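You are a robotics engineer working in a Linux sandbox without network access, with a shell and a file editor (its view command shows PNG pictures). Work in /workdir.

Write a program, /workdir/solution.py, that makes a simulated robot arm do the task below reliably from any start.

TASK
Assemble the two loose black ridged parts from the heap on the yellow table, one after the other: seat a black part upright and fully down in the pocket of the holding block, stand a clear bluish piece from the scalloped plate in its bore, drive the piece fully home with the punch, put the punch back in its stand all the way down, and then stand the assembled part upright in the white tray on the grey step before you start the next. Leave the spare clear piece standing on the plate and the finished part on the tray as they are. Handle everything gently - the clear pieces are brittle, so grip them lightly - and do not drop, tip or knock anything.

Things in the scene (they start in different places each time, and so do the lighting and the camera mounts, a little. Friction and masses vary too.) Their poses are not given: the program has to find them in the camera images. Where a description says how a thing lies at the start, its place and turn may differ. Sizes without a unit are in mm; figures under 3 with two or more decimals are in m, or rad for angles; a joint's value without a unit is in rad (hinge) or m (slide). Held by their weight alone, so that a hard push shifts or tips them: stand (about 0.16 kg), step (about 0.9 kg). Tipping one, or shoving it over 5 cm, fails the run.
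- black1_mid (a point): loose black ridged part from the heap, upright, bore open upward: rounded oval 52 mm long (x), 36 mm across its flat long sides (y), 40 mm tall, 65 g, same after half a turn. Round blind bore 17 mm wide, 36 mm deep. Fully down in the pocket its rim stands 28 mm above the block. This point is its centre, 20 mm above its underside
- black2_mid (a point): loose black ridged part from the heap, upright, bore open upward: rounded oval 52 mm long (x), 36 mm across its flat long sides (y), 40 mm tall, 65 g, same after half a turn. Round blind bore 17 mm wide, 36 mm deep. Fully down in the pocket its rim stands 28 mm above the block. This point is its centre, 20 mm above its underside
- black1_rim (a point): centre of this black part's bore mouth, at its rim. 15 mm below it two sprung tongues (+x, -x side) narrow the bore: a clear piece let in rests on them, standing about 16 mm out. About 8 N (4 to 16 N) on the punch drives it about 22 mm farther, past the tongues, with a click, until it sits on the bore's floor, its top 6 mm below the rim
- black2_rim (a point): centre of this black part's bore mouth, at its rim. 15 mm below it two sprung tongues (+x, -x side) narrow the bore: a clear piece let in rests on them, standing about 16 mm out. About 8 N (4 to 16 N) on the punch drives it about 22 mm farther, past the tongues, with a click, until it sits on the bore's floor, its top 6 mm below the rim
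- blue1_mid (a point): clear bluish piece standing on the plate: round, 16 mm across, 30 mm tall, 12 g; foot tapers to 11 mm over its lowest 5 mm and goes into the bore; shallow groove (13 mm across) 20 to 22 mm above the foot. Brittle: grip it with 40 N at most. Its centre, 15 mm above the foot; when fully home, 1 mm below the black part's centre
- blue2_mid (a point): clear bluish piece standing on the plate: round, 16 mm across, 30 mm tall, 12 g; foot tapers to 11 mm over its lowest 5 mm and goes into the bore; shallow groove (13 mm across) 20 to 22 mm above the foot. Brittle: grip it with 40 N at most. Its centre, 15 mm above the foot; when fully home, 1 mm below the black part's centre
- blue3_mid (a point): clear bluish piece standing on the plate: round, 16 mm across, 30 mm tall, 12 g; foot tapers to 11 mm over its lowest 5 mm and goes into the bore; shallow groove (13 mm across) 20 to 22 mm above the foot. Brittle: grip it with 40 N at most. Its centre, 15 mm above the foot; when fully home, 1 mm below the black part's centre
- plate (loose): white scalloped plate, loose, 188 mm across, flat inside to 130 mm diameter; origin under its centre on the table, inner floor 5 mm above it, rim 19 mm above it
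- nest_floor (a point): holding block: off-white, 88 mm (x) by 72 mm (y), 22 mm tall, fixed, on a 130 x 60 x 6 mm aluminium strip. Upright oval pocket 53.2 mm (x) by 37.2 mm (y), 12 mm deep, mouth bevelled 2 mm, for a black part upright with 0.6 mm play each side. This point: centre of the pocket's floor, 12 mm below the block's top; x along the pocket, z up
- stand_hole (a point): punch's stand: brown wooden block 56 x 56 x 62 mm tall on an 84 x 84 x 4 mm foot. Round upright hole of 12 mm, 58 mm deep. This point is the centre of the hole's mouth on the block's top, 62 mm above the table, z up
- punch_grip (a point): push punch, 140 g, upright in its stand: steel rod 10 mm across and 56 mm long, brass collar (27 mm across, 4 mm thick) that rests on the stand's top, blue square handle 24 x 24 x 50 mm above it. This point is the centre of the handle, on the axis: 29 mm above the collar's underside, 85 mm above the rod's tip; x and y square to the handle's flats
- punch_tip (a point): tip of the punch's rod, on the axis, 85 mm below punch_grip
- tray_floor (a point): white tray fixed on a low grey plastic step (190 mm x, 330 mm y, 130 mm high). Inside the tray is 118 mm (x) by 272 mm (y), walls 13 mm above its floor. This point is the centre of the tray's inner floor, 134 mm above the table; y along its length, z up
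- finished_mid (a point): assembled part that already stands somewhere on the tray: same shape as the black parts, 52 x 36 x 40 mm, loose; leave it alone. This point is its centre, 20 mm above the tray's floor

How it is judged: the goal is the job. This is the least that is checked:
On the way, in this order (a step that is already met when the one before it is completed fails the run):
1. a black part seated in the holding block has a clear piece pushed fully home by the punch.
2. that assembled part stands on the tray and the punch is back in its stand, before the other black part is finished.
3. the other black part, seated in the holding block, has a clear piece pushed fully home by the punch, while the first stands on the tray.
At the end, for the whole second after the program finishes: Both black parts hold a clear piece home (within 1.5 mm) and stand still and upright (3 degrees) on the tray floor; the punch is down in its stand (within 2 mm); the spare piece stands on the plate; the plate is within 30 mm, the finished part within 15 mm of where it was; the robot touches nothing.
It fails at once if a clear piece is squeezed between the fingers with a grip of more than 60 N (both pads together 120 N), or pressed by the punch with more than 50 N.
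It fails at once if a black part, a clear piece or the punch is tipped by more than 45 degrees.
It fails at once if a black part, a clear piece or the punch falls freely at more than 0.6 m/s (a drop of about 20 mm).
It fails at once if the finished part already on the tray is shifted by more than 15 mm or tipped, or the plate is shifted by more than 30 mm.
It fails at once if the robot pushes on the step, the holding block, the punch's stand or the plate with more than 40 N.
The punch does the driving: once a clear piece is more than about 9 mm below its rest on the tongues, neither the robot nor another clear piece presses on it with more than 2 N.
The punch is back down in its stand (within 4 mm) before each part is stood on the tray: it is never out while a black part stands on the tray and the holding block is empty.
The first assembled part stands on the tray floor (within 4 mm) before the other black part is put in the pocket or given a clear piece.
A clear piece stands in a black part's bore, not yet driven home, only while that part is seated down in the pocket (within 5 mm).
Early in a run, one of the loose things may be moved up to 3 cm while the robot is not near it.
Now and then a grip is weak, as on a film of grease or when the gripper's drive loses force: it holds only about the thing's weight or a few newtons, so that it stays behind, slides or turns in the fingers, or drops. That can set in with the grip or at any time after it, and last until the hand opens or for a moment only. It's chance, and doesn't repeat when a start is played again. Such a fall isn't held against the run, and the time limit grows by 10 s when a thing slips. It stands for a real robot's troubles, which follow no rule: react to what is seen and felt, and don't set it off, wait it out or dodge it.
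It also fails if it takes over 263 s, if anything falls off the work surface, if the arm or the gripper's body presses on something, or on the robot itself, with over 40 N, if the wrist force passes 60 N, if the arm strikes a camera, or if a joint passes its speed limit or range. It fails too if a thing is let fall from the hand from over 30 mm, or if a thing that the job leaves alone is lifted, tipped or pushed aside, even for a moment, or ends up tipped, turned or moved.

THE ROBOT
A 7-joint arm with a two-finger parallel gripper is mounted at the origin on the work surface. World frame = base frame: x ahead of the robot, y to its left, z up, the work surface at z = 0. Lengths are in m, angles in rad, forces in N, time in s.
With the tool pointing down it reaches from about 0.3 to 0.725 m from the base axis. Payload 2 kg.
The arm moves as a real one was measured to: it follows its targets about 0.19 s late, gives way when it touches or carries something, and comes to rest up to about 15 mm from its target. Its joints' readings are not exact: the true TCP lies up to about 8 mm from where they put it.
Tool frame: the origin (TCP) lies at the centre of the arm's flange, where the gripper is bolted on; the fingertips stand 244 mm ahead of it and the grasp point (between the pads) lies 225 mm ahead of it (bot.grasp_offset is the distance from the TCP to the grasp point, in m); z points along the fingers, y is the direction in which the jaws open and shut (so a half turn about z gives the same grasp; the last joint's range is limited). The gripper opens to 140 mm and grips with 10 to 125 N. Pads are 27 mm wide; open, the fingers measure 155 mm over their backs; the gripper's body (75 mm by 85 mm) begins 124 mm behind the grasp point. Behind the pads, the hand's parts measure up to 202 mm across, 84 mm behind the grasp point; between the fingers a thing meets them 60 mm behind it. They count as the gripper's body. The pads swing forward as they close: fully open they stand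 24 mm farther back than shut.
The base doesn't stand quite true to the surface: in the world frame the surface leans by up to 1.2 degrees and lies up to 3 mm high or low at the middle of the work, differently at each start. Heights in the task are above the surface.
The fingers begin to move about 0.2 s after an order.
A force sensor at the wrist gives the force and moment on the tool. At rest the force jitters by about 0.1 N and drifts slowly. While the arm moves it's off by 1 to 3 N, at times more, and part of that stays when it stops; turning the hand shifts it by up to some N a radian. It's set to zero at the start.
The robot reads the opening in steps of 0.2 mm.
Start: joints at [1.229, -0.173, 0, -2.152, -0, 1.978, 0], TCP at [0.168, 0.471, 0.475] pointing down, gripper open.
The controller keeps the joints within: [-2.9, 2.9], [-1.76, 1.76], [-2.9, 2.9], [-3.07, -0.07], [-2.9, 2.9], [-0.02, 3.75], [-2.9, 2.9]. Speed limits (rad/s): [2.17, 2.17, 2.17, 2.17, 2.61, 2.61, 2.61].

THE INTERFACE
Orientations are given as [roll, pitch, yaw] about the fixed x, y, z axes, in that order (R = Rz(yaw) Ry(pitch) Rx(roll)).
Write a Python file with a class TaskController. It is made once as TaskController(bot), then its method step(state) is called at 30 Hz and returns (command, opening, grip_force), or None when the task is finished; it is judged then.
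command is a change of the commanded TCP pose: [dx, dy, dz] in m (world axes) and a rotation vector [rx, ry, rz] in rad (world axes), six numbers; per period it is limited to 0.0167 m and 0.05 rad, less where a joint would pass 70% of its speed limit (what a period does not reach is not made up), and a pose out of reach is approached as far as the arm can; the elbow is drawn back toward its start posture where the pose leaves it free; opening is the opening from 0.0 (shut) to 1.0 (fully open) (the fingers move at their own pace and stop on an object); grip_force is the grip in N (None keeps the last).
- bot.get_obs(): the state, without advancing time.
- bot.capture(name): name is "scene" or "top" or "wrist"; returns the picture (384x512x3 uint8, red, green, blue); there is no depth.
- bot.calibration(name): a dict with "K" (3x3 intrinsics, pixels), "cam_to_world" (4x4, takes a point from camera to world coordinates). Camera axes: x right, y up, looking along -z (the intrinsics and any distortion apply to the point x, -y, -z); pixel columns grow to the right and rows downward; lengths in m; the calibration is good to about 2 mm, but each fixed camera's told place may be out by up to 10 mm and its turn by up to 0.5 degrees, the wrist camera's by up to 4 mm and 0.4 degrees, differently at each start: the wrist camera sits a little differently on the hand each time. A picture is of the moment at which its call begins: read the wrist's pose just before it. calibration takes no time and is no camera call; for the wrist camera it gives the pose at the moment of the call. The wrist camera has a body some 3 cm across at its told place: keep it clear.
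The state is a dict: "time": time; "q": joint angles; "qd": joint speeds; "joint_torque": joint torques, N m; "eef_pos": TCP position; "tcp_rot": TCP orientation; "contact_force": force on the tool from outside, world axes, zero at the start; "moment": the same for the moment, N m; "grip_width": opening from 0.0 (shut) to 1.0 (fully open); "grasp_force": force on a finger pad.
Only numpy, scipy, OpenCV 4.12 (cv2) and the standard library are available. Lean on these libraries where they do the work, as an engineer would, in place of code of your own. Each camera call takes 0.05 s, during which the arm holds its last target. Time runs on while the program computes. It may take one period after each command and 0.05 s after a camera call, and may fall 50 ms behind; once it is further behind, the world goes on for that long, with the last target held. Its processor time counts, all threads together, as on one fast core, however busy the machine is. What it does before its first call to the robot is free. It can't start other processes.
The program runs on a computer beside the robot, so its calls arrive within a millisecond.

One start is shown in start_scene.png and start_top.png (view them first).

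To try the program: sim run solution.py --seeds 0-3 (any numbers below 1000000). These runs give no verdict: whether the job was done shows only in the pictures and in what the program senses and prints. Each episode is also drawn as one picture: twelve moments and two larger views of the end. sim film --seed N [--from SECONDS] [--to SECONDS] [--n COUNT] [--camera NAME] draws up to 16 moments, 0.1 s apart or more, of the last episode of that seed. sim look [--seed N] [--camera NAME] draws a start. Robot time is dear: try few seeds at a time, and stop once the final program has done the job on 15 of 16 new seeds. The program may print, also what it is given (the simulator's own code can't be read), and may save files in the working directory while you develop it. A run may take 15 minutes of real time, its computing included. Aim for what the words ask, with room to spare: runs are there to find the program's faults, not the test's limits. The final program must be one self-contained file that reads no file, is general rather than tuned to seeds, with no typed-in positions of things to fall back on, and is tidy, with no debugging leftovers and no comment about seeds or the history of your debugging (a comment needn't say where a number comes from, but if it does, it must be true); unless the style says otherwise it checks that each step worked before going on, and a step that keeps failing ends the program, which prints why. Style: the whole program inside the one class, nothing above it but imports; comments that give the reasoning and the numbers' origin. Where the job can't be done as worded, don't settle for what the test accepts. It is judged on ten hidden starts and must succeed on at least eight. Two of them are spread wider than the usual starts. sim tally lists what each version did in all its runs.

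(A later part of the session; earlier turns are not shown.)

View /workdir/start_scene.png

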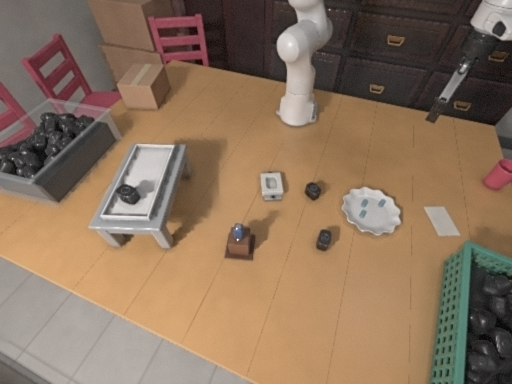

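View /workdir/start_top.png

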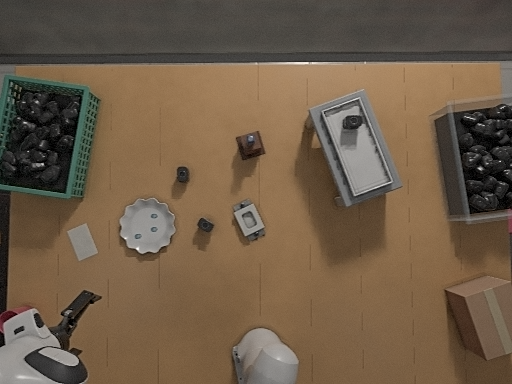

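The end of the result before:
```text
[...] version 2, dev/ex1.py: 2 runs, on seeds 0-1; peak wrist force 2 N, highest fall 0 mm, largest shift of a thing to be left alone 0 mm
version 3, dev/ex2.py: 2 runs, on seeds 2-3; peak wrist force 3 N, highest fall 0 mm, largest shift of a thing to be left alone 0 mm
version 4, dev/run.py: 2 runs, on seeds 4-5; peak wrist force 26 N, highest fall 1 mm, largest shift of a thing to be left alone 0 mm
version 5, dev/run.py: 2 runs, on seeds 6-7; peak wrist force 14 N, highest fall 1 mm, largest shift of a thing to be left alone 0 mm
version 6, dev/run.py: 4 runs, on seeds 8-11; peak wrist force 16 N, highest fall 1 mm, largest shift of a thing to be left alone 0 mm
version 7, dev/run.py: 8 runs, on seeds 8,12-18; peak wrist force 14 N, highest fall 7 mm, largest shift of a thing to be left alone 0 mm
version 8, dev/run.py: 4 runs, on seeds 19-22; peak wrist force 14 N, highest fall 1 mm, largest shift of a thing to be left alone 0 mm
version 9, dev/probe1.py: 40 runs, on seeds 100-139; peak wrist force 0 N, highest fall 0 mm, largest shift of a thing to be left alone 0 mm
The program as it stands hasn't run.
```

```bash
cd /workdir && cat -n solution.py | sed -n 262,456p
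```

```bash
cd /workdir && cat -n solution.py | sed -n 700,1050p
```

```bash
cd /workdir && cat -n solution.py | sed -n 1050,1400p
```

```text
   262	                yield from self.relax()
   263	                self.glance()
   264	                top = self.foot + self.PUNCH_H * self.up
   265	                yield from self.release(self.PUNCH.width + 0.006)
   266	                yield from self.grip(self.PUNCH, top)
   267	        raise self.Stop("the punch will not come up")
   268	
   269	    def stow_punch(self):
   270	        # The hole leaves 1 mm of play and the stand may have shifted, so look at it from where the punch
   271	        # does not hide it.
   272	        yaw = self.source[1]
   273	        aside = self.hand_rotation(yaw) @ [0.022, 0, 0]
   274	        yield from self.despite_slip(lambda: self.hover(self.hole + aside, yaw, tolerance=0.003, clearance=0.012))
   275	        self.hole = self.see_hole(self.look())
   276	        yield from self.insert(self.hole, yaw, travel=self.ROD + 0.005, enough=self.ROD - 0.005, limit=4,
   277	                               stride=0.0012, speed=0.025)
   278	        yield from self.let_go()
   279	        yield from self.settle(0.003)
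   280	        cap = self.hole + (self.PUNCH_H - self.ROD) * self.up
   281	        punch = self.fit_thing(self.punch_outline, [self.look()], cap, yaw, (0.003, 0.003, 0.0003, 0.1))
   282	        if punch.quality < 0.5 or self.apart(punch.point, cap) > 0.004:
   283	            raise self.Retry("the punch is not seen down in its stand")
   284	
   285	    def deliver(self):
   286	        part = (yield from self.part_in_pocket()) or (yield from self.find_part())
   287	        kind = yield from self.take_part(part, self.POCKET + 0.004)
   288	        spot = self.tray_spot(kind)
   289	        yaw = self.nearest_angle(self.tray.yaw, self.bearing(spot) + 0.5, np.pi)
   290	        yield from self.carry(spot, yaw, tolerance=0.002, clearance=0.009)
   291	        yield from self.zero_force()
   292	        yield from self.slide(-0.022, 3, speed=0.015)
   293	        foot = self.foot
   294	        yield from self.let_go()
   295	        yield from self.settle(0.003)
   296	        part = self.fit_thing(self.part_outline, [self.look()], foot + self.PART_H * self.up, yaw - kind.twist)
   297	        # Standing on the tray's wall would put it 13 mm high.
   298	        if part.quality < 0.55 or (foot - spot) @ self.up > 0.009:
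   299	            raise self.Retry("the assembled part does not stand on the tray's floor")
   300	        self.tray_parts.append(part)
   301	        self.work = None
   302	
   303	    def tray_spot(self, kind):
   304	        """The spot on the tray with most room for the part and the open fingers, and for the part to come.
   305	
   306	        The jaws open across the tray, so a part held by its ends will stand crosswise.
   307	        """
   308	        rotation, own_yaw = self.upright(self.tray.yaw), self.tray.yaw - kind.twist
   309	        local = np.array(list(itertools.product(np.linspace(-0.104, 0.104, 53), (-0.016, 0, 0.016), (0,))))
   310	        spots = self.tray.point + local @ rotation.T
   311	
   312	        def extent(directions, yaw):
   313	            """How far the oval reaches from its centre in these directions."""
   314	            return (((np.abs(directions @ self.upright(yaw)) * [0.026, 0.018, 0]) ** (4 / 3)).sum(-1)) ** 0.75
   315	
   316	        def gaps(offsets, yaw):
   317	            distance = np.linalg.norm(offsets[..., :2], axis=-1) + 1e-9
   318	            directions = offsets / distance[..., None]
   319	            pads = np.abs(directions @ rotation) @ [0.0135, kind.opening / 2 + 0.0075, 0]
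   320	            return distance - np.maximum(extent(directions, own_yaw), pads) - extent(directions, yaw)
   321	
   322	        # The tray's ends are 136 mm from its centre and, unlike a neighbour, come to no harm from a touch.
   323	        # At the tray's height the arm is nearly stretched out 0.765 m from its base.
   324	        room = np.min([0.03 - 0.2 * np.abs(local[:, 1]), 2 * (0.11 - np.abs(local[:, 0])),
   325	                       0.765 - np.linalg.norm(spots[:, :2], axis=1)]
   326	                      + [gaps(spots - part.point, part.yaw) for part in self.tray_parts], axis=0)
   327	        if self.loose_parts:
   328	            room = np.minimum(room, np.minimum(gaps(spots[:, None] - spots, own_yaw), room).max(1))
   329	        best = (room - 0.01 * np.linalg.norm(spots - self.block.point, axis=1)).argmax()
   330	        if room[best] < 0.002:
   331	            raise self.Stop("there is no room on the tray")
   332	        return self.on_table(spots[best], self.TRAY_H)
   333	
   334	    # ------------------------------------------------------------------ picking up and putting down
   335	
   336	    def take(self, kind, thing, depth, lift):
   337	        """Lower the open fingers `depth` over a thing's top, grip it, and see that it comes up with them."""
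   338	        yield from self.follow([(thing.point + 0.007 * self.up, thing.yaw)])
   339	        yield from self.settle(0.0007, 0.4)
   340	        yield from self.zero_force()
   341	        if (yield from self.slide(-0.007 - depth, 5, speed=0.045, give=0)):
   342	            yield from self.relax()
   343	            raise self.Retry(f"the fingers met something beside the {kind.name}")
   344	        yield from self.settle(0.0006, 0.4)
   345	        yield from self.zero_force()
   346	        yield from self.grip(kind, thing.point)
   347	        self.source, start = (self.foot, self.yaw), self.goal
   348	        if kind in self.PARTS:
   349	            self.work = None
   350	        elif kind is self.PIECE:
   351	            self.stray_piece = None
   352	        try:
   353	            if not (yield from self.lift(lift)):
   354	                return
   355	        except self.Slip:
   356	            yield from self.brake()
   357	        yield from self.slide((start - self.goal) @ self.up, 4, speed=0.04)
   358	        yield from self.let_go()
   359	        raise self.Retry(f"the {kind.name} did not come up with the fingers")
   360	
   361	    def lift(self, distance):
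   362	        """Raise the held thing straight; the first 6 mm show whether it follows. True if it is caught."""
   363	        if (yield from self.slide(0.006, 9, speed=0.05, heed_slip=True)):
   364	            return True
   365	        yield from self.wait(0.1)
   366	        self.glance()
   367	        self.check_grip()
   368	        return (yield from self.slide(distance - 0.006, 9, speed=0.05, heed_slip=True))
   369	
   370	    def hover(self, foot, yaw, tolerance=0.0005, clearance=0.004):
   371	        yield from self.travel(self.tips_for(foot + clearance * self.up, yaw), yaw)
   372	        yield from self.settle(tolerance)
   373	
   374	    def bring(self, foot, yaw, tolerated, **how):
   375	        """Hover the held thing over `foot`. False if the grip stays weak or it has slid more than `tolerated`."""
   376	        for _ in range(4):
   377	            try:
   378	                yield from self.hover(foot, yaw, **how)
   379	                return True
   380	            except self.Slip:
   381	                yield from self.steady()
   382	            if self.grip_is_weak() or abs(self.held.slid) > tolerated:
   383	                break
   384	        return False
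   385	
   386	    def carry(self, foot, yaw, **how):
   387	        """Bring a part or piece over `foot`; if it slips, set it down at the nearest safe place instead."""
   388	        name = self.held.name
   389	        if (yield from self.bring(foot, yaw, self.held.kind.slack, **how)):
   390	            return
   391	        grid = np.arange(-0.16, 0.161, 0.02)
   392	        spots = self.goal[:2] + np.array(list(itertools.product(grid, grid)))
   393	        needed = self.safe_heights(spots, np.full(len(spots), self.yaw), self.held.kind.opening)
   394	        free = (needed < self.held.foot[2]) & (np.abs(np.linalg.norm(spots, axis=1) - 0.53) < 0.17)
   395	        places = [(foot, yaw), self.source] + [(self.on_table(spot), self.yaw) for spot in spots[free]]
   396	        here = self.foot
   397	        choice = np.argmin([self.apart(place, here) + 0.3 * abs(place[2] - here[2]) + 0.1 * abs(turn - self.yaw)
   398	                            for place, turn in places])
   399	        place, turn = places[choice]
   400	        if choice == 0:
   401	            return (yield from self.despite_slip(lambda: self.hover(foot, yaw, **how)))
   402	        if self.held.kind in self.PARTS and self.apart(place, self.block.point) < 0.005:
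   403	            yield from self.put_in_pocket(turn)
   404	        else:
   405	            yield from self.despite_slip(lambda: self.travel(self.tips_for(place + 0.006 * self.up, turn), turn))
   406	            yield from self.wait(0.1)
   407	            yield from self.zero_force()
   408	            yield from self.slide(-0.014, 3)
   409	            yield from self.let_go()
   410	        raise self.Retry(f"the {name} is set down for a fresh grip")
   411	
   412	    def despite_slip(self, motion):
   413	        """Carry a motion through, planned afresh whenever the held thing shifts."""
   414	        for _ in range(15):
   415	            try:
   416	                return (yield from motion())
   417	            except self.Slip:
   418	                yield from self.steady()
   419	        raise self.Stop(f"the {self.held.name} keeps shifting in the fingers")
   420	
   421	    def insert(self, mouth, yaw, travel, enough, limit, stride, speed=0.018):
   422	        """Lower the held thing up to `travel` into an opening; if it stops short of `enough`, feel close by.
   423	
   424	        The pads centre a thing along the hand's y, so most of the search runs along x.
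   425	        """
   426	        for offset in ((0, 0), (1, 0), (-1, 0), (0, 1), (0, -1), (2, 0), (-2, 0), (3, 0), (-3, 0), (4, 0), (-4, 0)):
   427	            aim = mouth + self.upright(yaw) @ np.r_[offset, 0] * stride
   428	            if self.apart(self.foot, aim) > 0.0008 or abs((self.foot - aim) @ self.up - 0.004) > 0.002:
   429	                yield from self.despite_slip(lambda: self.hover(aim, yaw))
   430	            yield from self.zero_force()
   431	            yield from self.slide((mouth - self.foot) @ self.up - travel, limit, speed)
   432	            self.glance()
   433	            reached = (mouth - self.foot) @ self.up
   434	            if reached > enough:
   435	                return
   436	            self.say(f"the {self.held.name} went in only {reached * 1e3:.0f} mm")
   437	            yield from self.relax()
   438	            yield from self.slide(max(reached, 0) + 0.004, 9, speed=0.03)
   439	        raise self.Stop(f"the {self.held.name} will not go in")
   440	
   441	    def let_go(self):
   442	        """Open the hand around a thing that is standing on something, and rise clear of it."""
   443	        kind, foot, depth = self.held.kind, self.foot, self.held.kind.length - self.held.foot[2]
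   444	        yield from self.relax()
   445	        yield from self.release(kind.opening)
   446	        self.note_left(kind, foot)
   447	        self.touching = False
   448	        yield from self.move(self.goal + (depth + 0.016) * self.up)
   449	
   450	    def note_left(self, kind, place):
   451	        """Remember about where a black part or a clear piece was set down or fell."""
   452	        along, across, _ = np.abs((place - self.tray.point) @ self.upright(self.tray.yaw))
   453	        top = self.on_table(place, kind.length + self.TRAY_H * (along < 0.165 and across < 0.095))
   454	        if kind in self.PARTS:
   455	            self.work = top
   456	        elif kind is self.PIECE:
```

```text
   700	        red, _, blue = cv2.split(self.sample(view.image, pixels))
   701	        mask = (blue > 0.75 * red) & (self.sample(view.free, pixels) > 0) & ~self.hidden_by_step(view, pixels)
   702	        blob = self.likeliest(self.blobs(mask, points, 31), 0.125, 0.072, "holding block")
   703	        return self.fit_thing(self.block_outline, [view], blob.point, self.block.yaw, (0.01, 0.01, 0.005, 0.1),
   704	                              reaches=(10, 5, 2.5, 1.5))
   705	
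   706	    def see_parts(self, view, near, radius):
   707	        """Upright black parts, known by the bright ring around the bore; the bore itself may be dark or glint."""
   708	        pixels, points = self.plan_view(view, near, radius + 0.013, 0.001)
   709	        grey = self.sample(view.grey, pixels)
   710	        score = self.match_round(grey, (9.2, 11.4, 15), (55, 110, 65), 7) * (cv2.blur(grey, (25, 25)) < 120)
   711	        parts = []
   712	        for point in self.peaks(view, score, pixels, points, 0.5)[:6]:
   713	            yaw = self.best_yaw(view, "grey", self.DARK_INSIDE, self.oval(), point, np.pi)
   714	            parts.append(self.fit_thing(self.part_outline, [view], point, yaw, (0.01, 0.01, 0.004, 0.1)))
   715	        return self.clearly_seen(parts, 0.62, "upright black part")
   716	
   717	    def see_pieces(self, view, near, radius):
   718	        middle = 0.012 * self.up
   719	        pieces = [self.fit_thing(self.piece_outline, [view], point + middle, 0.0, (0.01, 0.01, 0.0005, 1e-4))
   720	                  for point in self.blue_spots(view, near - middle, radius, 11, 8)[:6]]
   721	        return self.clearly_seen(pieces, 0.7, "standing clear piece")
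   722	
   723	    def see_punch(self, view, near, radius):
   724	        punches = []
   725	        for point in self.blue_spots(view, near, radius, 23, 15)[:2]:
   726	            square = self.rectangle(0.012, 0.012, 8, inset=0.001)
   727	            yaw = self.best_yaw(view, "blue", self.BRIGHT_INSIDE, square, point, np.pi / 2)
   728	            punches.append(self.fit_thing(self.punch_outline, [view], point, yaw, (0.01, 0.01, 0.0005, 0.1)))
   729	        return self.clearly_seen(punches, 0.5, "upright punch")[0]
   730	
   731	    def see_hole(self, view):
   732	        """The stand's hole, or where the punch came out of it if it does not show."""
   733	        pixels, points = self.plan_view(view, self.hole, 0.025, 0.001)
   734	        score = self.match_round(self.sample(view.grey, pixels), (6, 9), (30, 100))
   735	        for point in self.peaks(view, score, pixels, points, 0.6)[:2]:
   736	            hole = self.fit_thing(self.hole_outline, [view], point, 0.0, (0.003, 0.003, 1e-4, 1e-4), reaches=(2, 1.5))
   737	            if hole.quality > 0.7:
   738	                return hole.point
   739	        return self.hole
   740	
   741	    def see_piece_in_bore(self, view):
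   742	        """Whether a blue patch about as large as a piece's end is centred over the black part's bore."""
   743	        centre = self.work + 0.01 * self.up
   744	        pixels, points = self.plan_view(view, centre, 0.016, 0.001)
   745	        blue = self.sample(view.blue, pixels)
   746	        patch = blue > max(blue.max() / 2, 10)
   747	        return 100 < patch.sum() < 450 and self.apart(points[patch].mean(0), centre) < 0.0035
   748	
   749	    def clearly_seen(self, things, quality, name):
   750	        things = [thing for thing in things if thing.quality > quality]
   751	        if not things:
   752	            raise self.Retry(f"no {name} is in sight")
   753	        return things
   754	
   755	    def blue_spots(self, view, near, radius, size, least):
   756	        """Places where a patch `size` mm wide is bluer than its surroundings, and not merely less orange."""
   757	        pixels, points = self.plan_view(view, near, radius + 0.015, 0.001)
   758	        blue = self.sample(view.blue, pixels)
   759	        patch = cv2.blur(blue, (size, size))
   760	        around = cv2.medianBlur(np.uint8(np.clip(blue + 128, 0, 255)), 3 * size + 2) - 128.0
   761	        return self.peaks(view, (patch - around) * (patch > np.minimum(around / 2, 0)), pixels, points, least)
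   762	
   763	    def peaks(self, view, score, pixels, points, least):
   764	        """Local maxima of a plan-view score, clear of the hand, best first."""
   765	        score = score * self.sample(view.free, pixels)
   766	        found = np.argwhere((score == ndimage.maximum_filter(score, 21)) & (score > least))
   767	        return [points[r, c] for r, c in sorted(found, key=lambda rc: -score[rc[0], rc[1]])]
   768	
   769	    @staticmethod
   770	    def match_round(image, radii, shades, ignored=0):
   771	        """Normalised correlation with concentric discs, outside an `ignored` core; radii are in grid steps."""
   772	        size = int(radii[-1])
   773	        distance = np.hypot(*np.mgrid[-size:size + 1, -size:size + 1])
   774	        template = cv2.GaussianBlur(np.float32(shades)[np.searchsorted(radii[:-1], distance)], (0, 0), 0.8)
   775	        mask = np.float32((distance >= ignored) & (distance <= size))
   776	        score = cv2.matchTemplate(image, template, cv2.TM_CCOEFF_NORMED, mask=mask)
   777	        return np.pad(np.nan_to_num(score, posinf=0, neginf=0), size)
   778	
   779	    def best_yaw(self, view, channel, kind, curve, point, period):
   780	        """Try turns of a curve about `point` and return the one that lies best on the picture's edges."""
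   781	        points, outward = curve
   782	        yaws = np.arange(0, period, 0.05)
   783	        rotations = np.array([self.upright(yaw).T for yaw in yaws])
   784	        inner, outer = (self.project(view.K, view.pose, point + (points + d * outward) @ rotations)
   785	                        for d in (-0.0015, 0.0015))
   786	        image = getattr(view, channel)
   787	        rise = kind * (self.sample(image, outer) - self.sample(image, inner)) * self.sample(view.free, outer)
   788	        return yaws[np.clip(rise, -25, 25).sum(1).argmax()]
   789	
   790	    # ------------------------------------------------------------------ outlines
   791	    # Each lists (picture channel, look, points, outward normals) in the thing's frame, as seen from `eye`.
   792	
   793	    def block_outline(self, eye):
   794	        return [("light", self.BRIGHT_INSIDE, *self.rectangle(0.044, 0.036, 16))]
   795	
   796	    def part_outline(self, eye):
   797	        points, outward = self.oval()
   798	        # Where the ridged wall shows, the top's edge is black on black.
   799	        clear = ((eye - points) * outward).sum(1) < 0
   800	        return [("light", self.BRIGHT_LINE, *self.circle(self.RING_R)),
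   801	                ("light", self.DARK_INSIDE, points[clear], outward[clear])]
   802	
   803	    def piece_outline(self, eye):
   804	        top, outward = self.circle(0.008)
   805	        # The silhouette is the top's edge on the far side, and where the foot's taper begins on the near side.
   806	        near = ((eye - top) * outward).sum(1) > 0
   807	        return [("light", self.DARK_INSIDE, top - np.outer(near, [0, 0, self.PIECE_H - 0.005]), outward)]
   808	
   809	    def punch_outline(self, eye):
   810	        return [("light", self.BRIGHT_INSIDE, *self.circle(self.CAP_R)),
   811	                ("blue", self.BRIGHT_INSIDE, *self.rectangle(0.0116, 0.0116, 8, z=-0.002, inset=0.003))]
   812	
   813	    def hole_outline(self, eye):
   814	        return [("light", self.DARK_INSIDE, *self.circle(0.006))]
   815	
   816	    def tray_outline(self, eye):
   817	        # The grey step against the orange table; the tray is fixed in its middle.
   818	        return [("blue", self.BRIGHT_INSIDE, *self.rectangle(0.165, 0.095, 24, self.STEP_H - self.TRAY_H, 0.01))]
   819	
   820	    @staticmethod
   821	    def circle(radius, count=32):
   822	        angle = np.arange(count) * 2 * np.pi / count
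   823	        outward = np.c_[np.cos(angle), np.sin(angle), np.zeros(count)]
   824	        return radius * outward, outward
   825	
   826	    @staticmethod
   827	    def rectangle(a, b, count, z=0.0, inset=0.004):
   828	        sides = [((inset - a, s * b, z), (a - inset, s * b, z), (0, s, 0)) for s in (1, -1)]
   829	        sides += [((s * a, inset - b, z), (s * a, b - inset, z), (s, 0, 0)) for s in (1, -1)]
   830	        return (np.vstack([np.linspace(start, end, count) for start, end, _ in sides]),
   831	                np.repeat([outward for *_, outward in sides], count, axis=0))
   832	
   833	    @staticmethod
   834	    def oval(count=48):
   835	        """A black part's top: in the pictures it is a superellipse of power 4, half a millimetre inside the ridges."""
   836	        angle = (np.arange(count) + 0.5) * 2 * np.pi / count
   837	        ray, half = np.c_[np.cos(angle), np.sin(angle)], np.array([0.0255, 0.0175])
   838	        points = ray / (((ray / half) ** 4).sum(1) ** 0.25)[:, None]
   839	        outward = points ** 3 / half ** 4
   840	        outward /= np.linalg.norm(outward, axis=1)[:, None]
   841	        return np.c_[points, np.zeros(count)], np.c_[outward, np.zeros(count)]
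   842	
   843	    # ------------------------------------------------------------------ fitting outlines to pictures
   844	
   845	    def fit_thing(self, outline, views, point, yaw, spread=(0.01, 0.01, 0.001, 0.1), reaches=(4, 2.5, 1.5)):
   846	        """Fit an upright thing's x, y, z and yaw, each believed to within `spread` beforehand.
   847	
   848	        Blur makes bright things look larger, so each curve may also grow or shrink a little.
   849	        """
   850	        curves, rotation = [], self.upright(yaw)
   851	        for view in views:
   852	            eye = (view.pose[:3, 3] - point) @ rotation
   853	            for index, (channel, kind, points, outward) in enumerate(outline(eye)):
   854	                pixels = self.project(view.K, view.pose, point + points @ rotation.T)
   855	                seen = self.sample(view.free, pixels[None])[0] > 0 if len(points) else []
   856	                if np.sum(seen) < 2:
   857	                    continue
   858	
   859	                def place(x, grow=0.0, view=view, points=points[seen], outward=outward[seen], index=index):
   860	                    grown = points + (grow + x[4 + index]) * outward
   861	                    return self.project(view.K, view.pose, x[:3] + grown @ self.upright(x[3]).T)
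   862	
   863	                curves.append((getattr(view, channel), kind, place))
   864	        if not curves:
   865	            return SimpleNamespace(point=point, yaw=yaw, quality=0.0)
   866	        x, quality = self.fit(curves, np.r_[point, yaw, 0, 0], np.r_[spread, 0.0002, 0.0002], reaches)
   867	        return SimpleNamespace(point=x[:3], yaw=x[3], quality=quality)
   868	
   869	    def fit(self, curves, guess, spread, reaches):
   870	        """Fit parameters so that curves lie on a picture's edges; returns them and the share of points that do.
   871	
   872	        A curve is (image, look, place), where place(x, grow) gives its pixels. Edges are sought ever nearer.
   873	        """
   874	        x = guess
   875	        for reach in reaches:
   876	            found = []
   877	            for image, kind, place in curves:
   878	                pixels = place(x)
   879	                normals = place(x, 1e-4) - pixels
   880	                normals /= np.linalg.norm(normals, axis=1)[:, None]
   881	                found.append((place, normals, *self.find_edges(image, pixels, normals, kind, reach)))
   882	
   883	            def misses(x):
   884	                return np.concatenate([((place(x) - edge) * normals).sum(1) for place, normals, edge, _ in found])
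   885	
   886	            # An edge is good to about 0.3 pixel, which sets the weight of the prior.
   887	            weights = np.concatenate([weight for *_, weight in found])
   888	            x = least_squares(lambda x: np.r_[misses(x) * weights, 0.3 * (x - guess) / spread], x, x_scale=spread,
   889	                              loss="soft_l1" if reach > 3 else "cauchy", f_scale=0.4, max_nfev=10).x
   890	        return x, np.mean((np.abs(misses(x)) < 0.8) & (weights > 0.4))
   891	
   892	    def find_edges(self, image, pixels, normals, kind, reach):
   893	        """The strongest edge or line within `reach` pixels along each normal, and a weight from its contrast."""
   894	        steps = np.arange(-reach - 2.5, reach + 2.6, 0.5)
   895	        profile = self.sample(image, pixels[:, None] + steps[:, None] * normals[:, None])
   896	        if kind == self.BRIGHT_LINE:
   897	            strength = profile[:, 4:-4] - np.maximum(profile[:, :-8], profile[:, 8:])
   898	            shape = 2 * profile[:, 4:-4] - profile[:, 1:-7] - profile[:, 7:-1]
   899	        else:
   900	            strength = shape = kind * (profile[:, 5:-3] - profile[:, 3:-5])
   901	        rows, best = np.arange(len(pixels)), shape[:, 1:-1].argmax(1) + 1
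   902	        a, b, c = (shape[rows, best + i] for i in (-1, 0, 1))
   903	        offset = steps[best + 4] + 0.25 * np.clip((a - c) / np.minimum(a - 2 * b + c, -1e-6), -2, 2)
   904	        contrast = strength[rows, best] / (np.abs(profile[rows, best + 4]) + 3)
   905	        return pixels + offset[:, None] * normals, np.clip(contrast / 0.1, 0, 1)
   906	
   907	    # ------------------------------------------------------------------ cameras
   908	
   909	    def snap(self, name):
   910	        state, told = self.bot.get_obs(), self.bot.calibration(name)
   911	        image = self.bot.capture(name).astype(np.float32)
   912	        view = SimpleNamespace(image=image, K=np.array(told["K"]), pose=np.array(told["cam_to_world"]),
   913	                               time=state["time"], q=state["q"], width=state["grip_width"] * self.STROKE)
   914	        # Brightness is sharper than colour, and edges sit truest in linear light.
   915	        view.grey = cv2.cvtColor(image, cv2.COLOR_RGB2GRAY)
   916	        view.light = cv2.GaussianBlur(255 * (view.grey / 255) ** 2.2, (0, 0), 0.7)
   917	        view.blue = cv2.GaussianBlur(image[..., 2] - image[..., 0], (0, 0), 0.7)
   918	        return view
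   919	
   920	    def look(self):
   921	        """A wrist picture with its calibrated pose, and a mask that is 0 where the hand is in the way."""
   922	        view = self.snap("wrist")
   923	        view.pose = self.kinematics(view.q + self.JOINT_OFFSET)[0] @ self.mount
   924	        hidden = np.zeros(view.grey.shape, np.uint8)
   925	        half, tip = view.width / 2, self.pad_tip(view.width)
   926	        pad = ((-0.013, 0.013), (half, half + 0.008), (tip, tip - 0.07))
   927	        links = ((-0.022, 0.02), (half + 0.002, half + 0.06), (tip - 0.06, tip - 0.15))
   928	        body = ((-0.02, 0.02), (0, 0.06), (0.088, 0.07))
   929	        for (xs, ys, zs), side in itertools.product((pad, links, body), (1, -1)):
   930	            corners = self.project(view.K, self.mount, np.array(list(itertools.product(xs, side * np.array(ys), zs))))
   931	            cv2.fillConvexPoly(hidden, cv2.convexHull(corners.astype(np.int32)), 1)
   932	        view.free = 1 - cv2.dilate(hidden, np.ones((5, 5), np.uint8))
   933	        return view
   934	
   935	    @staticmethod
   936	    def project(K, pose, points):
   937	        local = (points - pose[:3, 3]) @ pose[:3, :3] * [1, -1, -1]
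   938	        return local[..., :2] / local[..., 2:] * K.diagonal()[:2] + K[:2, 2]
   939	
   940	    @staticmethod
   941	    def sample(image, pixels):
   942	        pixels = pixels.astype(np.float32)
   943	        return cv2.remap(image, pixels[..., 0], pixels[..., 1], cv2.INTER_CUBIC)
   944	
   945	    def plan_view(self, view, centre, half, pitch):
   946	        """Pixels and world points of a level grid about `centre`; columns run along x, rows along y."""
   947	        x, y = np.meshgrid(*(np.arange(-h, h + pitch / 2, pitch) for h in np.broadcast_to(half, 2)))
   948	        points = centre + np.dstack([x, y]) @ self.level[:, :2].T
   949	        return self.project(view.K, view.pose, points), points
   950	
   951	    def pad_tip(self, width):
   952	        """The pads swing on 100 mm links, which puts them the stated 24 mm back when fully open."""
   953	        return self.TIP - 0.1 * (0.9988 - np.sqrt(1 - (width / 0.2 - 0.049) ** 2))
   954	
   955	    def calibrate_wrist(self):
   956	        """Find where the camera sits on the hand from the pads' outlines at three openings."""
   957	        views = []
   958	        for width in (0.14, 0.09, 0.045):
   959	            self.set_opening(width)
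   960	            yield from self.await_opening()
   961	            yield from self.wait(0.15)
   962	            views.append(self.snap("wrist"))
   963	        told = np.linalg.inv(self.kinematics(views[0].q)[0]) @ views[0].pose
   964	
   965	        def mount(x):
   966	            pose = told.copy()
   967	            pose[:3, 3] += x[:3]
   968	            pose[:3, :3] = self.turn(x[3:]) @ pose[:3, :3]
   969	            return pose
   970	
   971	        curves = []
   972	        for view, side in itertools.product(views, (1, -1)):
   973	            # The pad's corners as they appear, from the same bundle adjustment as JOINT_OFFSET.
   974	            near, far, z = -0.01305, 0.01247, self.pad_tip(view.width) + 0.0004 - 0.01 * view.width
   975	            inner = side * (view.width + 0.0007) / 2
   976	            outer = inner + side * 0.00674
   977	            middle = self.project(view.K, told, np.array([0, (inner + outer) / 2, z - 0.01]))
   978	            for start, end, count in (((near + 0.002, inner, z), (far - 0.002, inner, z), 14),
   979	                                      ((near, inner + side * 0.0015, z), (near, outer - side * 0.0015, z), 5),
   980	                                      ((near, outer, z - 0.004), (near, outer, z - 0.04), 12),
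   981	                                      ((far, inner, z - 0.004), (far, inner, z - 0.035), 12)):
   982	                points = np.linspace(start, end, count)
   983	                a, b = self.project(view.K, told, points[[0, -1]])
   984	                normal = (b - a)[::-1] * [1, -1]
   985	                normal *= np.sign(normal @ (a - middle))
   986	
   987	                def place(x, grow=0.0, K=view.K, points=points, normal=normal):
   988	                    return self.project(K, mount(x), points) + grow * normal
   989	
   990	                curves.append((view.light, self.DARK_INSIDE, place))
   991	        x, quality = self.fit(curves, np.zeros(6), np.array([2, 2, 2, 1.5, 1, 3]) * 1e-3, (10, 6, 3, 2, 1.5))
   992	        if quality < 0.5:
   993	            raise self.Stop("the fingers are not seen well enough to calibrate the wrist camera")
   994	        self.mount = mount(x)
   995	
   996	    # ------------------------------------------------------------------ the first survey, from the top camera
   997	
   998	    def survey(self):
   999	        """Tell things apart by colour and size. Good to 2 cm, which is enough to go and look at them."""
  1000	        view = self.snap("top")
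  1001	        chart = self.table_map(view, self.STEP_H)
  1002	        step = self.likeliest(self.blobs(chart.grey & (chart.shade > 0.6), chart.points, 41), 0.33, 0.19, "step")
  1003	        self.tray = SimpleNamespace(point=self.on_table(step.point, self.TRAY_H), yaw=step.yaw)
  1004	
  1005	        # The rest may stand right beside the step, so it is painted out as if it were bare table.
  1006	        chart = self.table_map(view, 0.02)
  1007	        hidden = self.hidden_by_step(view, chart.pixels)
  1008	        chart.shade[hidden] = chart.warmth[hidden] = chart.hue[hidden] = 1
  1009	        chart.grey[hidden], chart.wood[hidden] = False, True
  1010	        plates = self.blobs(chart.grey & (chart.shade > 0.65), chart.points, 31)
  1011	        self.plate = self.likeliest(plates, 0.186, 0.186, "plate").point
  1012	        # A sheet of paper is about as large as the block on its strip, but of one even shade.
  1013	        self.block = self.likeliest([blob for blob in self.islands(chart, chart.grey, 21) if blob.unevenness > 0.08],
  1014	                                    0.128, 0.075, "holding block")
  1015	        stand = self.likeliest(self.islands(chart, (chart.hue < 0.78) & (chart.shade < 0.9), 7), 0.08, 0.078, "stand")
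  1016	        self.hole = self.on_table(stand.point, self.STAND_H)
  1017	
  1018	        # A shadow is as dark as a black part but keeps the table's colour.
  1019	        dark = [blob for blob in self.islands(chart, (chart.warmth < 0.85) & (chart.shade < 0.62), 7)
  1020	                if min(self.apart(blob.point, other.point) for other in (stand, self.block)) > 0.07]
  1021	        if len(dark) < 2:
  1022	            raise self.Stop("two loose black parts are not to be seen")
  1023	        dark.sort(key=lambda blob: self.misfit(blob, 0.052, 0.038))
  1024	        self.loose_parts = [self.on_table(blob.point, self.PART_H) for blob in dark[:2]]
  1025	
  1026	    def hidden_by_step(self, view, pixels):
  1027	        """Which of these pixels the step, or the floor beneath it, takes up."""
  1028	        corners = np.array(list(itertools.product((-0.167, 0.167), (-0.097, 0.097), (-self.TRAY_H, 0))))
  1029	        outline = self.project(view.K, view.pose, self.tray.point + corners @ self.upright(self.tray.yaw).T)
  1030	        mask = cv2.fillConvexPoly(np.zeros(view.grey.shape, np.uint8), cv2.convexHull(np.int32(outline.round())), 1)
  1031	        return self.sample(mask, pixels) > 0
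  1032	
  1033	    def table_map(self, view, height):
  1034	        """The area the arm can reach, at one height, with colours given relative to the table's own."""
  1035	        pixels, points = self.plan_view(view, self.on_table((0.52, 0), height), (0.33, 0.68), 0.002)
  1036	        red, green, blue = cv2.split(cv2.GaussianBlur(self.sample(view.image, pixels), (0, 0), 1))
  1037	        total = red + green + blue + 10
  1038	        warmth, hue = (red - blue) / total, (green - blue) / np.maximum(red - blue, 1)
  1039	        wood = warmth > 0.6 * np.percentile(warmth, 75)
  1040	        shade, warmth, hue = (a / np.median(a[wood]) for a in (total, warmth, hue))
  1041	        return SimpleNamespace(pixels=pixels, points=points, shade=shade, warmth=warmth, hue=hue,
  1042	                               grey=warmth < 0.45, wood=(warmth > 0.75) & (abs(hue - 1) < 0.2))
  1043	
  1044	    def blobs(self, mask, points, opening):
  1045	        """Bounding rectangles of a plan-view mask's patches, with holes filled and thin bits removed."""
  1046	        disc = cv2.getStructuringElement(cv2.MORPH_ELLIPSE, (opening, opening))
  1047	        mask = cv2.morphologyEx(np.uint8(ndimage.binary_fill_holes(mask)), cv2.MORPH_OPEN, disc)
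  1048	        pitch, found = np.linalg.norm(points[0, 1] - points[0, 0]), []
  1049	        for contour in cv2.findContours(mask, cv2.RETR_EXTERNAL, cv2.CHAIN_APPROX_SIMPLE)[0]:
  1050	            (column, row), (a, b), angle = cv2.minAreaRect(contour)
```

```text
  1050	            (column, row), (a, b), angle = cv2.minAreaRect(contour)
  1051	            found.append(SimpleNamespace(point=points[0, 0] + self.level @ [column * pitch, row * pitch, 0],
  1052	                                         length=(max(a, b) + 1) * pitch, width=(min(a, b) + 1) * pitch,
  1053	                                         yaw=np.radians(angle + 90 * (a < b)), contour=contour))
  1054	        return found
  1055	
  1056	    def islands(self, chart, mask, opening):
  1057	        """Patches with mostly bare table around them, which leaves out the bins and the robot."""
  1058	        found = []
  1059	        for blob in self.blobs(mask, chart.points, opening):
  1060	            inside = cv2.drawContours(np.zeros(mask.shape, np.uint8), [blob.contour], 0, 1, -1)
  1061	            distance = cv2.distanceTransform(1 - inside, cv2.DIST_L2, 3)
  1062	            if chart.wood[(distance > 4) & (distance < 10)].mean() > 0.5 and blob.point[0] > 0.25:
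  1063	                shades = chart.shade[cv2.erode(inside, np.ones((5, 5), np.uint8)) > 0]
  1064	                blob.unevenness = shades.std() / shades.mean() if len(shades) else 0.0
  1065	                found.append(blob)
  1066	        return found
  1067	
  1068	    @staticmethod
  1069	    def misfit(blob, length, width):
  1070	        return abs(np.log(blob.length / length)) + abs(np.log(blob.width / width))
  1071	
  1072	    def likeliest(self, blobs, length, width, name):
  1073	        blob = min(blobs, key=lambda blob: self.misfit(blob, length, width), default=None)
  1074	        if blob is None or self.misfit(blob, length, width) > 0.8:
  1075	            raise self.Stop(f"the {name} is not to be seen")
  1076	        return blob
  1077	
  1078	    # ------------------------------------------------------------------ keeping clear of things
  1079	
  1080	    @staticmethod
  1081	    def box(centre, top, radius=0.0, half=(0, 0), yaw=0.0, margin=0.015):
  1082	        """An obstacle: a rectangle grown by `radius`, `top` high, to be passed at `margin`."""
  1083	        return SimpleNamespace(centre=centre[:2], top=top, radius=radius, half=half, yaw=yaw, margin=margin)
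  1084	
  1085	    def step_box(self):
  1086	        return self.box(self.tray.point, self.STEP_H, half=(0.165, 0.095), yaw=self.tray.yaw)
  1087	
  1088	    def obstacles(self):
  1089	        # Until the finished part has been seen, it may stand anywhere on the tray.
  1090	        tray_top = self.TRAY_H + (self.TRAY_WALL if self.tray_parts else self.PART_H)
  1091	        # A loose thing may have been moved 3 cm since it was seen, which its margin or radius allows for.
  1092	        boxes = [self.step_box(), self.box(self.tray.point, tray_top, half=(0.14, 0.063), yaw=self.tray.yaw),
  1093	                 self.box(self.block.point, self.BLOCK_H, half=(0.06, 0.036), yaw=self.block.yaw),
  1094	                 self.box(self.plate, 0.019, 0.125), self.box(self.plate, self.PLATE_FLOOR + self.PIECE_H, 0.08),
  1095	                 self.box(self.hole, self.STAND_H, 0.04, margin=0.035)]
  1096	        boxes += [self.box(part, self.PART_H, 0.027, margin=0.04) for part in self.loose_parts]
  1097	        boxes += [self.box(part.point, self.TRAY_H + self.PART_H, 0.027, margin=0.025) for part in self.tray_parts]
  1098	        if not (self.held and self.held.kind is self.PUNCH):
  1099	            boxes.append(self.box(self.hole, self.STAND_H + self.PUNCH_H - self.ROD, 0.017, margin=0.035))
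  1100	        if self.work is not None:
  1101	            top = self.height(self.work) + self.PIECE_OUT * self.piece_out
  1102	            boxes.append(self.box(self.work, top, 0.027, margin=0.04))
  1103	        if self.stray_piece is not None:
  1104	            boxes.append(self.box(self.stray_piece, self.height(self.stray_piece), 0.008, margin=0.04))
  1105	        return boxes
  1106	
  1107	    def gap(self, box, points):
  1108	        local = (points - box.centre) @ self.turn([0, 0, box.yaw])[:2, :2]
  1109	        beyond = np.abs(local) - box.half
  1110	        return np.linalg.norm(np.maximum(beyond, 0), axis=-1) + np.minimum(beyond.max(-1), 0) - box.radius
  1111	
  1112	    def hand_shape(self, places, yaws, width):
  1113	        """Points around the hand and what it holds: their x and y at each place, and heights above the tips.
  1114	
  1115	        The links stand 32 mm beyond the pads' faces (the stated 202 mm at an opening of 140 mm), from 68 mm
  1116	        up, and widen to the 67 mm of a Robotiq 2F-140's knuckles.
  1117	        """
  1118	        links = width / 2 + 0.032
  1119	        slices = [(0.0, 0.0135, width / 2 + 0.0075), (0.055, 0.022, width / 2 + 0.012), (0.143, 0.043, 0.043)]
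  1120	        slices += [(height, 0.016, np.interp(height, (0.068, 0.155), (links, max(links, 0.067))))
  1121	                   for height in (0.068, 0.085, 0.1, 0.115, 0.13)]
  1122	        if self.held:
  1123	            slices.append((-self.held.foot[2], self.held.kind.radius, self.held.kind.radius))
  1124	        x, y, heights = np.array([(side * a, y, height) for height, a, b in slices
  1125	                                  for side in (1, -1) for y in np.linspace(-b, b, 7)]).T
  1126	        cos, sin = np.cos(yaws)[:, None], np.sin(yaws)[:, None]
  1127	        return np.array(places)[:, None, :2] + np.dstack([cos * x - sin * y, sin * x + cos * y]), heights
  1128	
  1129	    def safe_heights(self, places, yaws, width):
  1130	        """How high the fingertips must be at each place to clear everything by 12 mm."""
  1131	        points, heights = self.hand_shape(places, yaws, width)
  1132	        return np.max([np.where(self.gap(box, points) < box.margin, box.top + 0.012 - heights, 0).max(1)
  1133	                       for box in self.obstacles()], axis=0)
  1134	
  1135	    def room(self, place, yaws, width):
  1136	        """For each yaw, the gap between the hand at `place` and its surroundings; 12 mm counts as plenty."""
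  1137	        points, heights = self.hand_shape([place] * len(yaws), yaws, width)
  1138	        room = np.full(len(yaws), 0.012)
  1139	        for box in self.obstacles():
  1140	            low = self.height(place) + heights < box.top + 0.002
  1141	            if low.any() and self.apart(box.centre, place) > 0.02:
  1142	                room = np.minimum(room, self.gap(box, points[:, low]).min(1))
  1143	        return room
  1144	
  1145	    def roomy_yaw(self, place, width, preferred, pitch=np.pi / 12):
  1146	        """The yaw nearest to the preferred one, in steps of `pitch`, that leaves the hand room at `place`."""
  1147	        yaws = preferred + pitch * np.arange(-12, 13)
  1148	        yaws = yaws[np.abs(yaws - self.bearing(place)) < 2.2]
  1149	        return yaws[(self.room(place, yaws, width) - 1e-4 * np.abs(yaws - preferred - 0.1)).argmax()]
  1150	
  1151	    # ------------------------------------------------------------------ motion
  1152	
  1153	    def wait(self, seconds):
  1154	        end = self.state["time"] + seconds
  1155	        while self.state["time"] < end - 1e-3:
  1156	            yield
  1157	
  1158	    def travel(self, point, yaw):
  1159	        """Go to a point, passing as low over the things on the way as is safe, so that nothing can fall far."""
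  1160	        cruise = max(self.height(self.goal), self.height(point))
  1161	        if self.apart(point, self.goal) > 0.012 or abs(yaw - self.yaw) > 0.15:
  1162	            width = max(self.width, self.opening * self.STROKE)
  1163	            cruise = max(cruise, *self.safe_heights(np.linspace(self.goal, point, 40), np.linspace(self.yaw, yaw, 40),
  1164	                                                    width))
  1165	        self.touching = False
  1166	        yield from self.follow([(self.on_table(self.goal, cruise), self.yaw), (self.on_table(point, cruise), yaw),
  1167	                                (point, yaw)], acceleration=0.6 if self.held else 0.8)
  1168	
  1169	    def move(self, point):
  1170	        yield from self.follow([(point, self.yaw)])
  1171	
  1172	    def follow(self, waypoints, acceleration=0.8):
  1173	        """Minimum-jerk moves of the fingertips through (point, yaw) waypoints, overlapping to round the corners."""
  1174	        origin = last = np.r_[self.goal, self.yaw]
  1175	        legs, earliest, end = [], 0.0, 0.0
  1176	        for point, yaw in waypoints:
  1177	            before, last = last, np.r_[point, yaw]
  1178	            change = last - before
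  1179	            length = np.linalg.norm(change[:3])
  1180	            if length < 1e-4 and abs(change[3]) < 1e-3:
  1181	                continue
  1182	            swing = max(abs(change[3]), abs(change[3] - self.bearing(last) + self.bearing(before)))
  1183	            reach = abs(np.linalg.norm(last[:2]) - np.linalg.norm(before[:2]))
  1184	            # Such a move peaks at 1.875 times its mean speed and at 5.8 length / duration^2. The speeds
  1185	            # (0.33 m/s, 1 rad/s, 0.22 m/s in or out) keep the joints at about half their limits.
  1186	            duration = max(1.875 * max(length / 0.33, swing / 1.0, reach / 0.22),
  1187	                           np.sqrt(5.8 * length / acceleration), 0.35)
  1188	            start = max(earliest, end - 0.3 * duration)
  1189	            legs.append((start, duration, change))
  1190	            earliest, end = start + 0.7 * duration, start + duration
  1191	        time = 0.0
  1192	        while time < end:
  1193	            time += self.dt
  1194	            now = origin.copy()
  1195	            for start, duration, change in legs:
  1196	                u = min(max((time - start) / duration, 0), 1)
  1197	                now += u ** 3 * (10 - 15 * u + 6 * u * u) * change
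  1198	            self.goal, self.yaw = now[:3], now[3]
  1199	            yield
  1200	            self.check_grip()
  1201	
  1202	    def brake(self):
  1203	        """Bring an interrupted motion smoothly to rest."""
  1204	        speed = self.goal_log[-1][2]
  1205	        steps = int(max(np.linalg.norm(speed[:3]) / 1.2, abs(speed[5]) / 5) / self.DT)
  1206	        for share in np.linspace(1, 0, steps + 2)[1:-1]:
  1207	            self.goal = self.goal + share * speed[:3] * self.dt
  1208	            self.yaw += share * speed[5] * self.dt
  1209	            yield
  1210	
  1211	    def settle(self, tolerance, patience=0.9):
  1212	        yield from self.wait(0.2)
  1213	        for _ in range(round(patience / self.DT)):
  1214	            self.check_grip()
  1215	            still = np.linalg.norm((self.jacobian @ self.state["qd"])[:3]) < 0.004
  1216	            if still and self.apart(self.tips, self.goal) < tolerance:
  1217	                return
  1218	            yield
  1219	
  1220	    def zero_force(self):
  1221	        """The sensor's offset changes with every move and turn, so it is taken afresh before each touch."""
  1222	        yield from self.wait(0.15)
  1223	        self.force_zero = np.mean(self.force_log[-5:], axis=0)
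  1224	
  1225	    @property
  1226	    def force(self):
  1227	        return np.mean(self.force_log[-3:], axis=0) - self.force_zero
  1228	
  1229	    def slide(self, distance, limit, speed=0.02, give=0.002, heed_slip=False):
  1230	        """Move up or down until pushed back by `limit` N; True if so stopped.
  1231	
  1232	        Sideways the hand gives way at `give` m/s per newton, so that bevels can guide it. A push stops the
  1233	        motion at once but counts only if it lasts, because the sensor errs while the arm moves.
  1234	        """
  1235	        sense, left, pace, pushed = np.sign(distance), abs(distance), 0.0, 0
  1236	        while left > 0:
  1237	            force = self.force
  1238	            back = -sense * force @ self.up
  1239	            pushed = pushed + 1 if back > (0.6 if pushed else 1) * limit else 0
  1240	            if pushed > 4:
  1241	                return True
  1242	            side = force - (force @ self.up) * self.up
  1243	            size = np.linalg.norm(side)
  1244	            drift = side / max(size, 1e-6) * min(give * max(size - 1.2, 0), 0.008)
  1245	            self.touching = max(back, size) > 1.5
  1246	            pace = 0 if pushed else min(speed, pace + 0.15 * self.dt, np.sqrt(0.3 * left) + 0.002)
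  1247	            advance = min(pace * self.dt, left)
  1248	            left -= advance
  1249	            self.goal = self.goal + sense * advance * self.up + drift * self.dt
  1250	            yield
  1251	            self.check_grip(heed_slip)
  1252	        return False
  1253	
  1254	    def relax(self):
  1255	        """Take the goal back to just above where the hand is, so that it stops pressing."""
  1256	        yield from self.wait(0.1)
  1257	        change = ((self.tips - self.goal) @ self.up + 0.0003) * self.up
  1258	        self.goal, self.touching = self.goal + change, True
  1259	        self.goal_log = [(time, (point + change, rotation), speed) for time, (point, rotation), speed in self.goal_log]
  1260	        yield from self.wait(0.15)
  1261	
  1262	    # ------------------------------------------------------------------ the servo
  1263	
  1264	    def start_servo(self):
  1265	        self.goal, self.yaw = self.tips, self.bearing(self.hand[:3, 0])
  1266	        self.goal_level = self.hand[:3, :3] @ self.hand_rotation(self.yaw).T
  1267	        self.goal_log = [(self.state["time"] - self.DT, (self.hand[:3, 3], self.hand[:3, :3]), np.zeros(6))]
  1268	        self.sent = (np.array(self.state["eef_pos"]), Rotation.from_euler("xyz", self.state["tcp_rot"]).as_matrix())
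  1269	        self.elbow_speed, self.learned_bias = np.zeros(7), np.zeros(7)
  1270	        self.trim, self.touching = np.zeros(3), False
  1271	        self.force_log, self.force_zero = [], np.zeros(3)
  1272	
  1273	    def servo(self):
  1274	        """The arm is a spring toward its target, so lead the target by what gives the torque the goal needs."""
  1275	        jac, qd, now = self.jacobian, self.state["qd"], self.state["time"]
  1276	        inverse = np.linalg.pinv(jac)
  1277	        actual = (self.hand[:3, 3], self.hand[:3, :3])
  1278	
  1279	        def difference(a, b):
  1280	            return np.r_[a[0] - b[0], self.turn_between(a[1], b[1])]
  1281	
  1282	        self.goal_level = self.turn(0.1 * self.turn_between(self.level, self.goal_level)) @ self.goal_level
  1283	        rotation = self.goal_level @ self.turn([0, 0, self.yaw]) * [1, -1, -1]
  1284	        position = self.goal - self.TIP * rotation[:, 2]
  1285	        _, last_pose, last_speed = self.goal_log[-1]
  1286	        speed = difference((position, rotation), last_pose) / self.dt
  1287	        acceleration = (speed - last_speed) / self.dt
  1288	        self.goal_log = self.goal_log[-5:] + [(now, (position, rotation), speed)]
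  1289	
  1290	        # The error is taken against the goal of 0.12 s ago, the dead time that no lead can remove.
  1291	        times, poses, speeds = zip(*self.goal_log)
  1292	        shares = [np.interp(now - 0.12, times, row) for row in np.eye(len(times))]
  1293	        error = sum(share * difference(pose, actual) for share, pose in zip(shares, poses) if share)
  1294	        miss = error[:3] + np.cross(error[3:], self.TIP * rotation[:, 2])
  1295	
  1296	        # The wrist joints stick a little off their goals; the trim lets the others make up for it at the tips.
  1297	        if np.linalg.norm(speed[:3]) > 0.06:
  1298	            self.trim *= 0.9
  1299	        elif not self.touching:
  1300	            self.trim = np.clip(self.trim + 2 * self.DT * np.clip(miss, -0.001, 0.001) * [1, 1, 0], -0.002, 0.002)
  1301	        # Held back from below, the springs would bend the hand aside. Beyond 1.5 mm the lag is therefore
  1302	        # turned into a straight push of 1.3 N per mm.
  1303	        blocked = self.touching * max(-miss @ self.up - 0.0015, 0) * self.up
  1304	        error[:3] += self.trim + blocked
  1305	        error += 0.055 * (np.dot(shares, speeds) - jac @ qd)
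  1306	
  1307	        # Friction is cancelled the way each joint should move, the elbow's own drift included.
  1308	        joint_error, joint_speed = inverse @ error, inverse @ speed
  1309	        self.elbow_speed += 0.3 * (qd - inverse @ jac @ qd - self.elbow_speed)
  1310	        sliding = np.tanh((joint_speed + 1.2 * self.elbow_speed) / 0.003 + joint_error / self.BREAKAWAY_ERROR)
  1311	        if not self.touching:
  1312	            self.learned_bias = np.clip(self.learned_bias + 0.14 * self.DT * np.tanh(joint_error / 0.0005), -1, 1)
  1313	        torque = (self.D_JOINT * joint_speed + 0.2 * inverse @ acceleration
  1314	                  + jac.T @ (self.D_TOOL * speed + self.M_TOOL * acceleration - 1300 * np.r_[blocked, 0, 0, 0])
  1315	                  + self.FRICTION * (0.9 * sliding + self.learned_bias) + self.TORQUE_BIAS)
  1316	        stiffness = np.diag(self.K_JOINT) + jac.T @ (self.K_TOOL[:, None] * jac)
  1317	        lead = jac @ (np.linalg.solve(stiffness, torque) - self.JOINT_OFFSET) + 0.85 * error
  1318	
  1319	        # `sent` is the sum of all commands. If the controller ever drops part of one, a large error stays at
  1320	        # rest, and is worked off here.
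  1321	        if not self.touching and np.abs(speed).max() < 0.01 and np.abs(qd).max() < 0.02:
  1322	            lost = error * np.repeat([np.linalg.norm(error[:3]) > 0.002, np.linalg.norm(error[3:]) > 0.012], 3)
  1323	            self.sent = (self.sent[0] - 2 * self.DT * lost[:3], self.turn(-2 * self.DT * lost[3:]) @ self.sent[1])
  1324	
  1325	        # Stay inside the limits per period (16.7 mm, 0.05 rad, and 70 % of 2.17 rad/s for a joint), which the
  1326	        # controller applies at the commanded posture, ahead of the arm.
  1327	        command = difference((position + self.trim + blocked + lead[:3], self.turn(lead[3:]) @ rotation), self.sent)
  1328	        ahead = difference(self.sent, actual) + np.clip(command, -0.016, 0.016) / 2
  1329	        jac_ahead = self.kinematics(self.state["q"] + self.JOINT_OFFSET + inverse @ ahead)[1]
  1330	        command /= max(1, np.linalg.norm(command[:3]) / 0.016, np.linalg.norm(command[3:]) / 0.048,
  1331	                       np.abs(np.linalg.pinv(jac_ahead) @ command).max() / 0.042)
  1332	        self.sent = (self.sent[0] + command[:3], self.turn(command[3:]) @ self.sent[1])
  1333	        return command
  1334	
  1335	    # ------------------------------------------------------------------ geometry
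  1336	
  1337	    def kinematics(self, q):
  1338	        """The TCP's pose and Jacobian."""
  1339	        pose, axes, origins = np.eye(4), [], []
  1340	        for angle, a, d, alpha in zip(q, self.DH_A, self.DH_D, self.DH_ALPHA):
  1341	            c, s, ca, sa = np.cos(angle), np.sin(angle), np.cos(alpha), np.sin(alpha)
  1342	            pose = pose @ [[c, -s, 0, a], [s * ca, c * ca, -sa, -sa * d], [s * sa, c * sa, ca, ca * d], [0, 0, 0, 1]]
  1343	            axes.append(pose[:3, 2])
  1344	            origins.append(pose[:3, 3])
  1345	        axes = np.array(axes)
  1346	        return pose, np.vstack([np.cross(axes, pose[:3, 3] - origins).T, axes.T])
  1347	
  1348	    def note_height(self, name, point, height):
  1349	        """Refit the table's plane with one more point of known height above it."""
  1350	        if abs(self.height(point) - height) > 0.012:
  1351	            return
  1352	        self.heights[name] = (point[0] - 0.5, point[1], point[2] - height)
  1353	        x, y, z = np.array(list(self.heights.values())).T
  1354	        # Heights are seen to about 1 mm; the prior is the stated 3 mm and a typical lean of 0.7 degrees.
  1355	        rows = np.vstack([np.c_[np.ones_like(x), x, y] / 0.001, np.diag([1 / 0.003, 1 / 0.012, 1 / 0.012])])
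  1356	        self.table = np.linalg.lstsq(rows, np.r_[z / 0.001, 0, 0, 0], rcond=None)[0]
  1357	        self.level = self.turn([self.table[2], -self.table[1], 0])
  1358	
  1359	    def on_table(self, xy, height=0.0):
  1360	        return np.array([xy[0], xy[1], self.table @ [1, xy[0] - 0.5, xy[1]] + height])
  1361	
  1362	    def height(self, point):
  1363	        return point[2] - self.on_table(point)[2]
  1364	
  1365	    def upright(self, yaw):
  1366	        return self.level @ self.turn([0, 0, yaw])
  1367	
  1368	    def hand_rotation(self, yaw):
  1369	        return self.upright(yaw) * [1, -1, -1]
  1370	
  1371	    def apart(self, a, b):
  1372	        """Distance along the table."""
  1373	        if len(a) < 3 or len(b) < 3:
  1374	            return np.linalg.norm(a[:2] - b[:2])
  1375	        return np.linalg.norm(((a - b) @ self.level)[:2])
  1376	
  1377	    @property
  1378	    def up(self):
  1379	        return self.level[:, 2]
  1380	
  1381	    @property
  1382	    def tips(self):
  1383	        return self.hand[:3, 3] + self.TIP * self.hand[:3, 2]
  1384	
  1385	    @property
  1386	    def width(self):
  1387	        return self.state["grip_width"] * self.STROKE
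  1388	
  1389	    @staticmethod
  1390	    def turn(vector):
  1391	        return cv2.Rodrigues(np.asarray(vector, float))[0]
  1392	
  1393	    @staticmethod
  1394	    def turn_between(a, b):
  1395	        return Rotation.from_matrix(a @ b.T).as_rotvec()
  1396	
  1397	    @staticmethod
  1398	    def nearest_angle(angle, wanted, period):
  1399	        return wanted + (angle - wanted + period / 2) % period - period / 2
  1400
```

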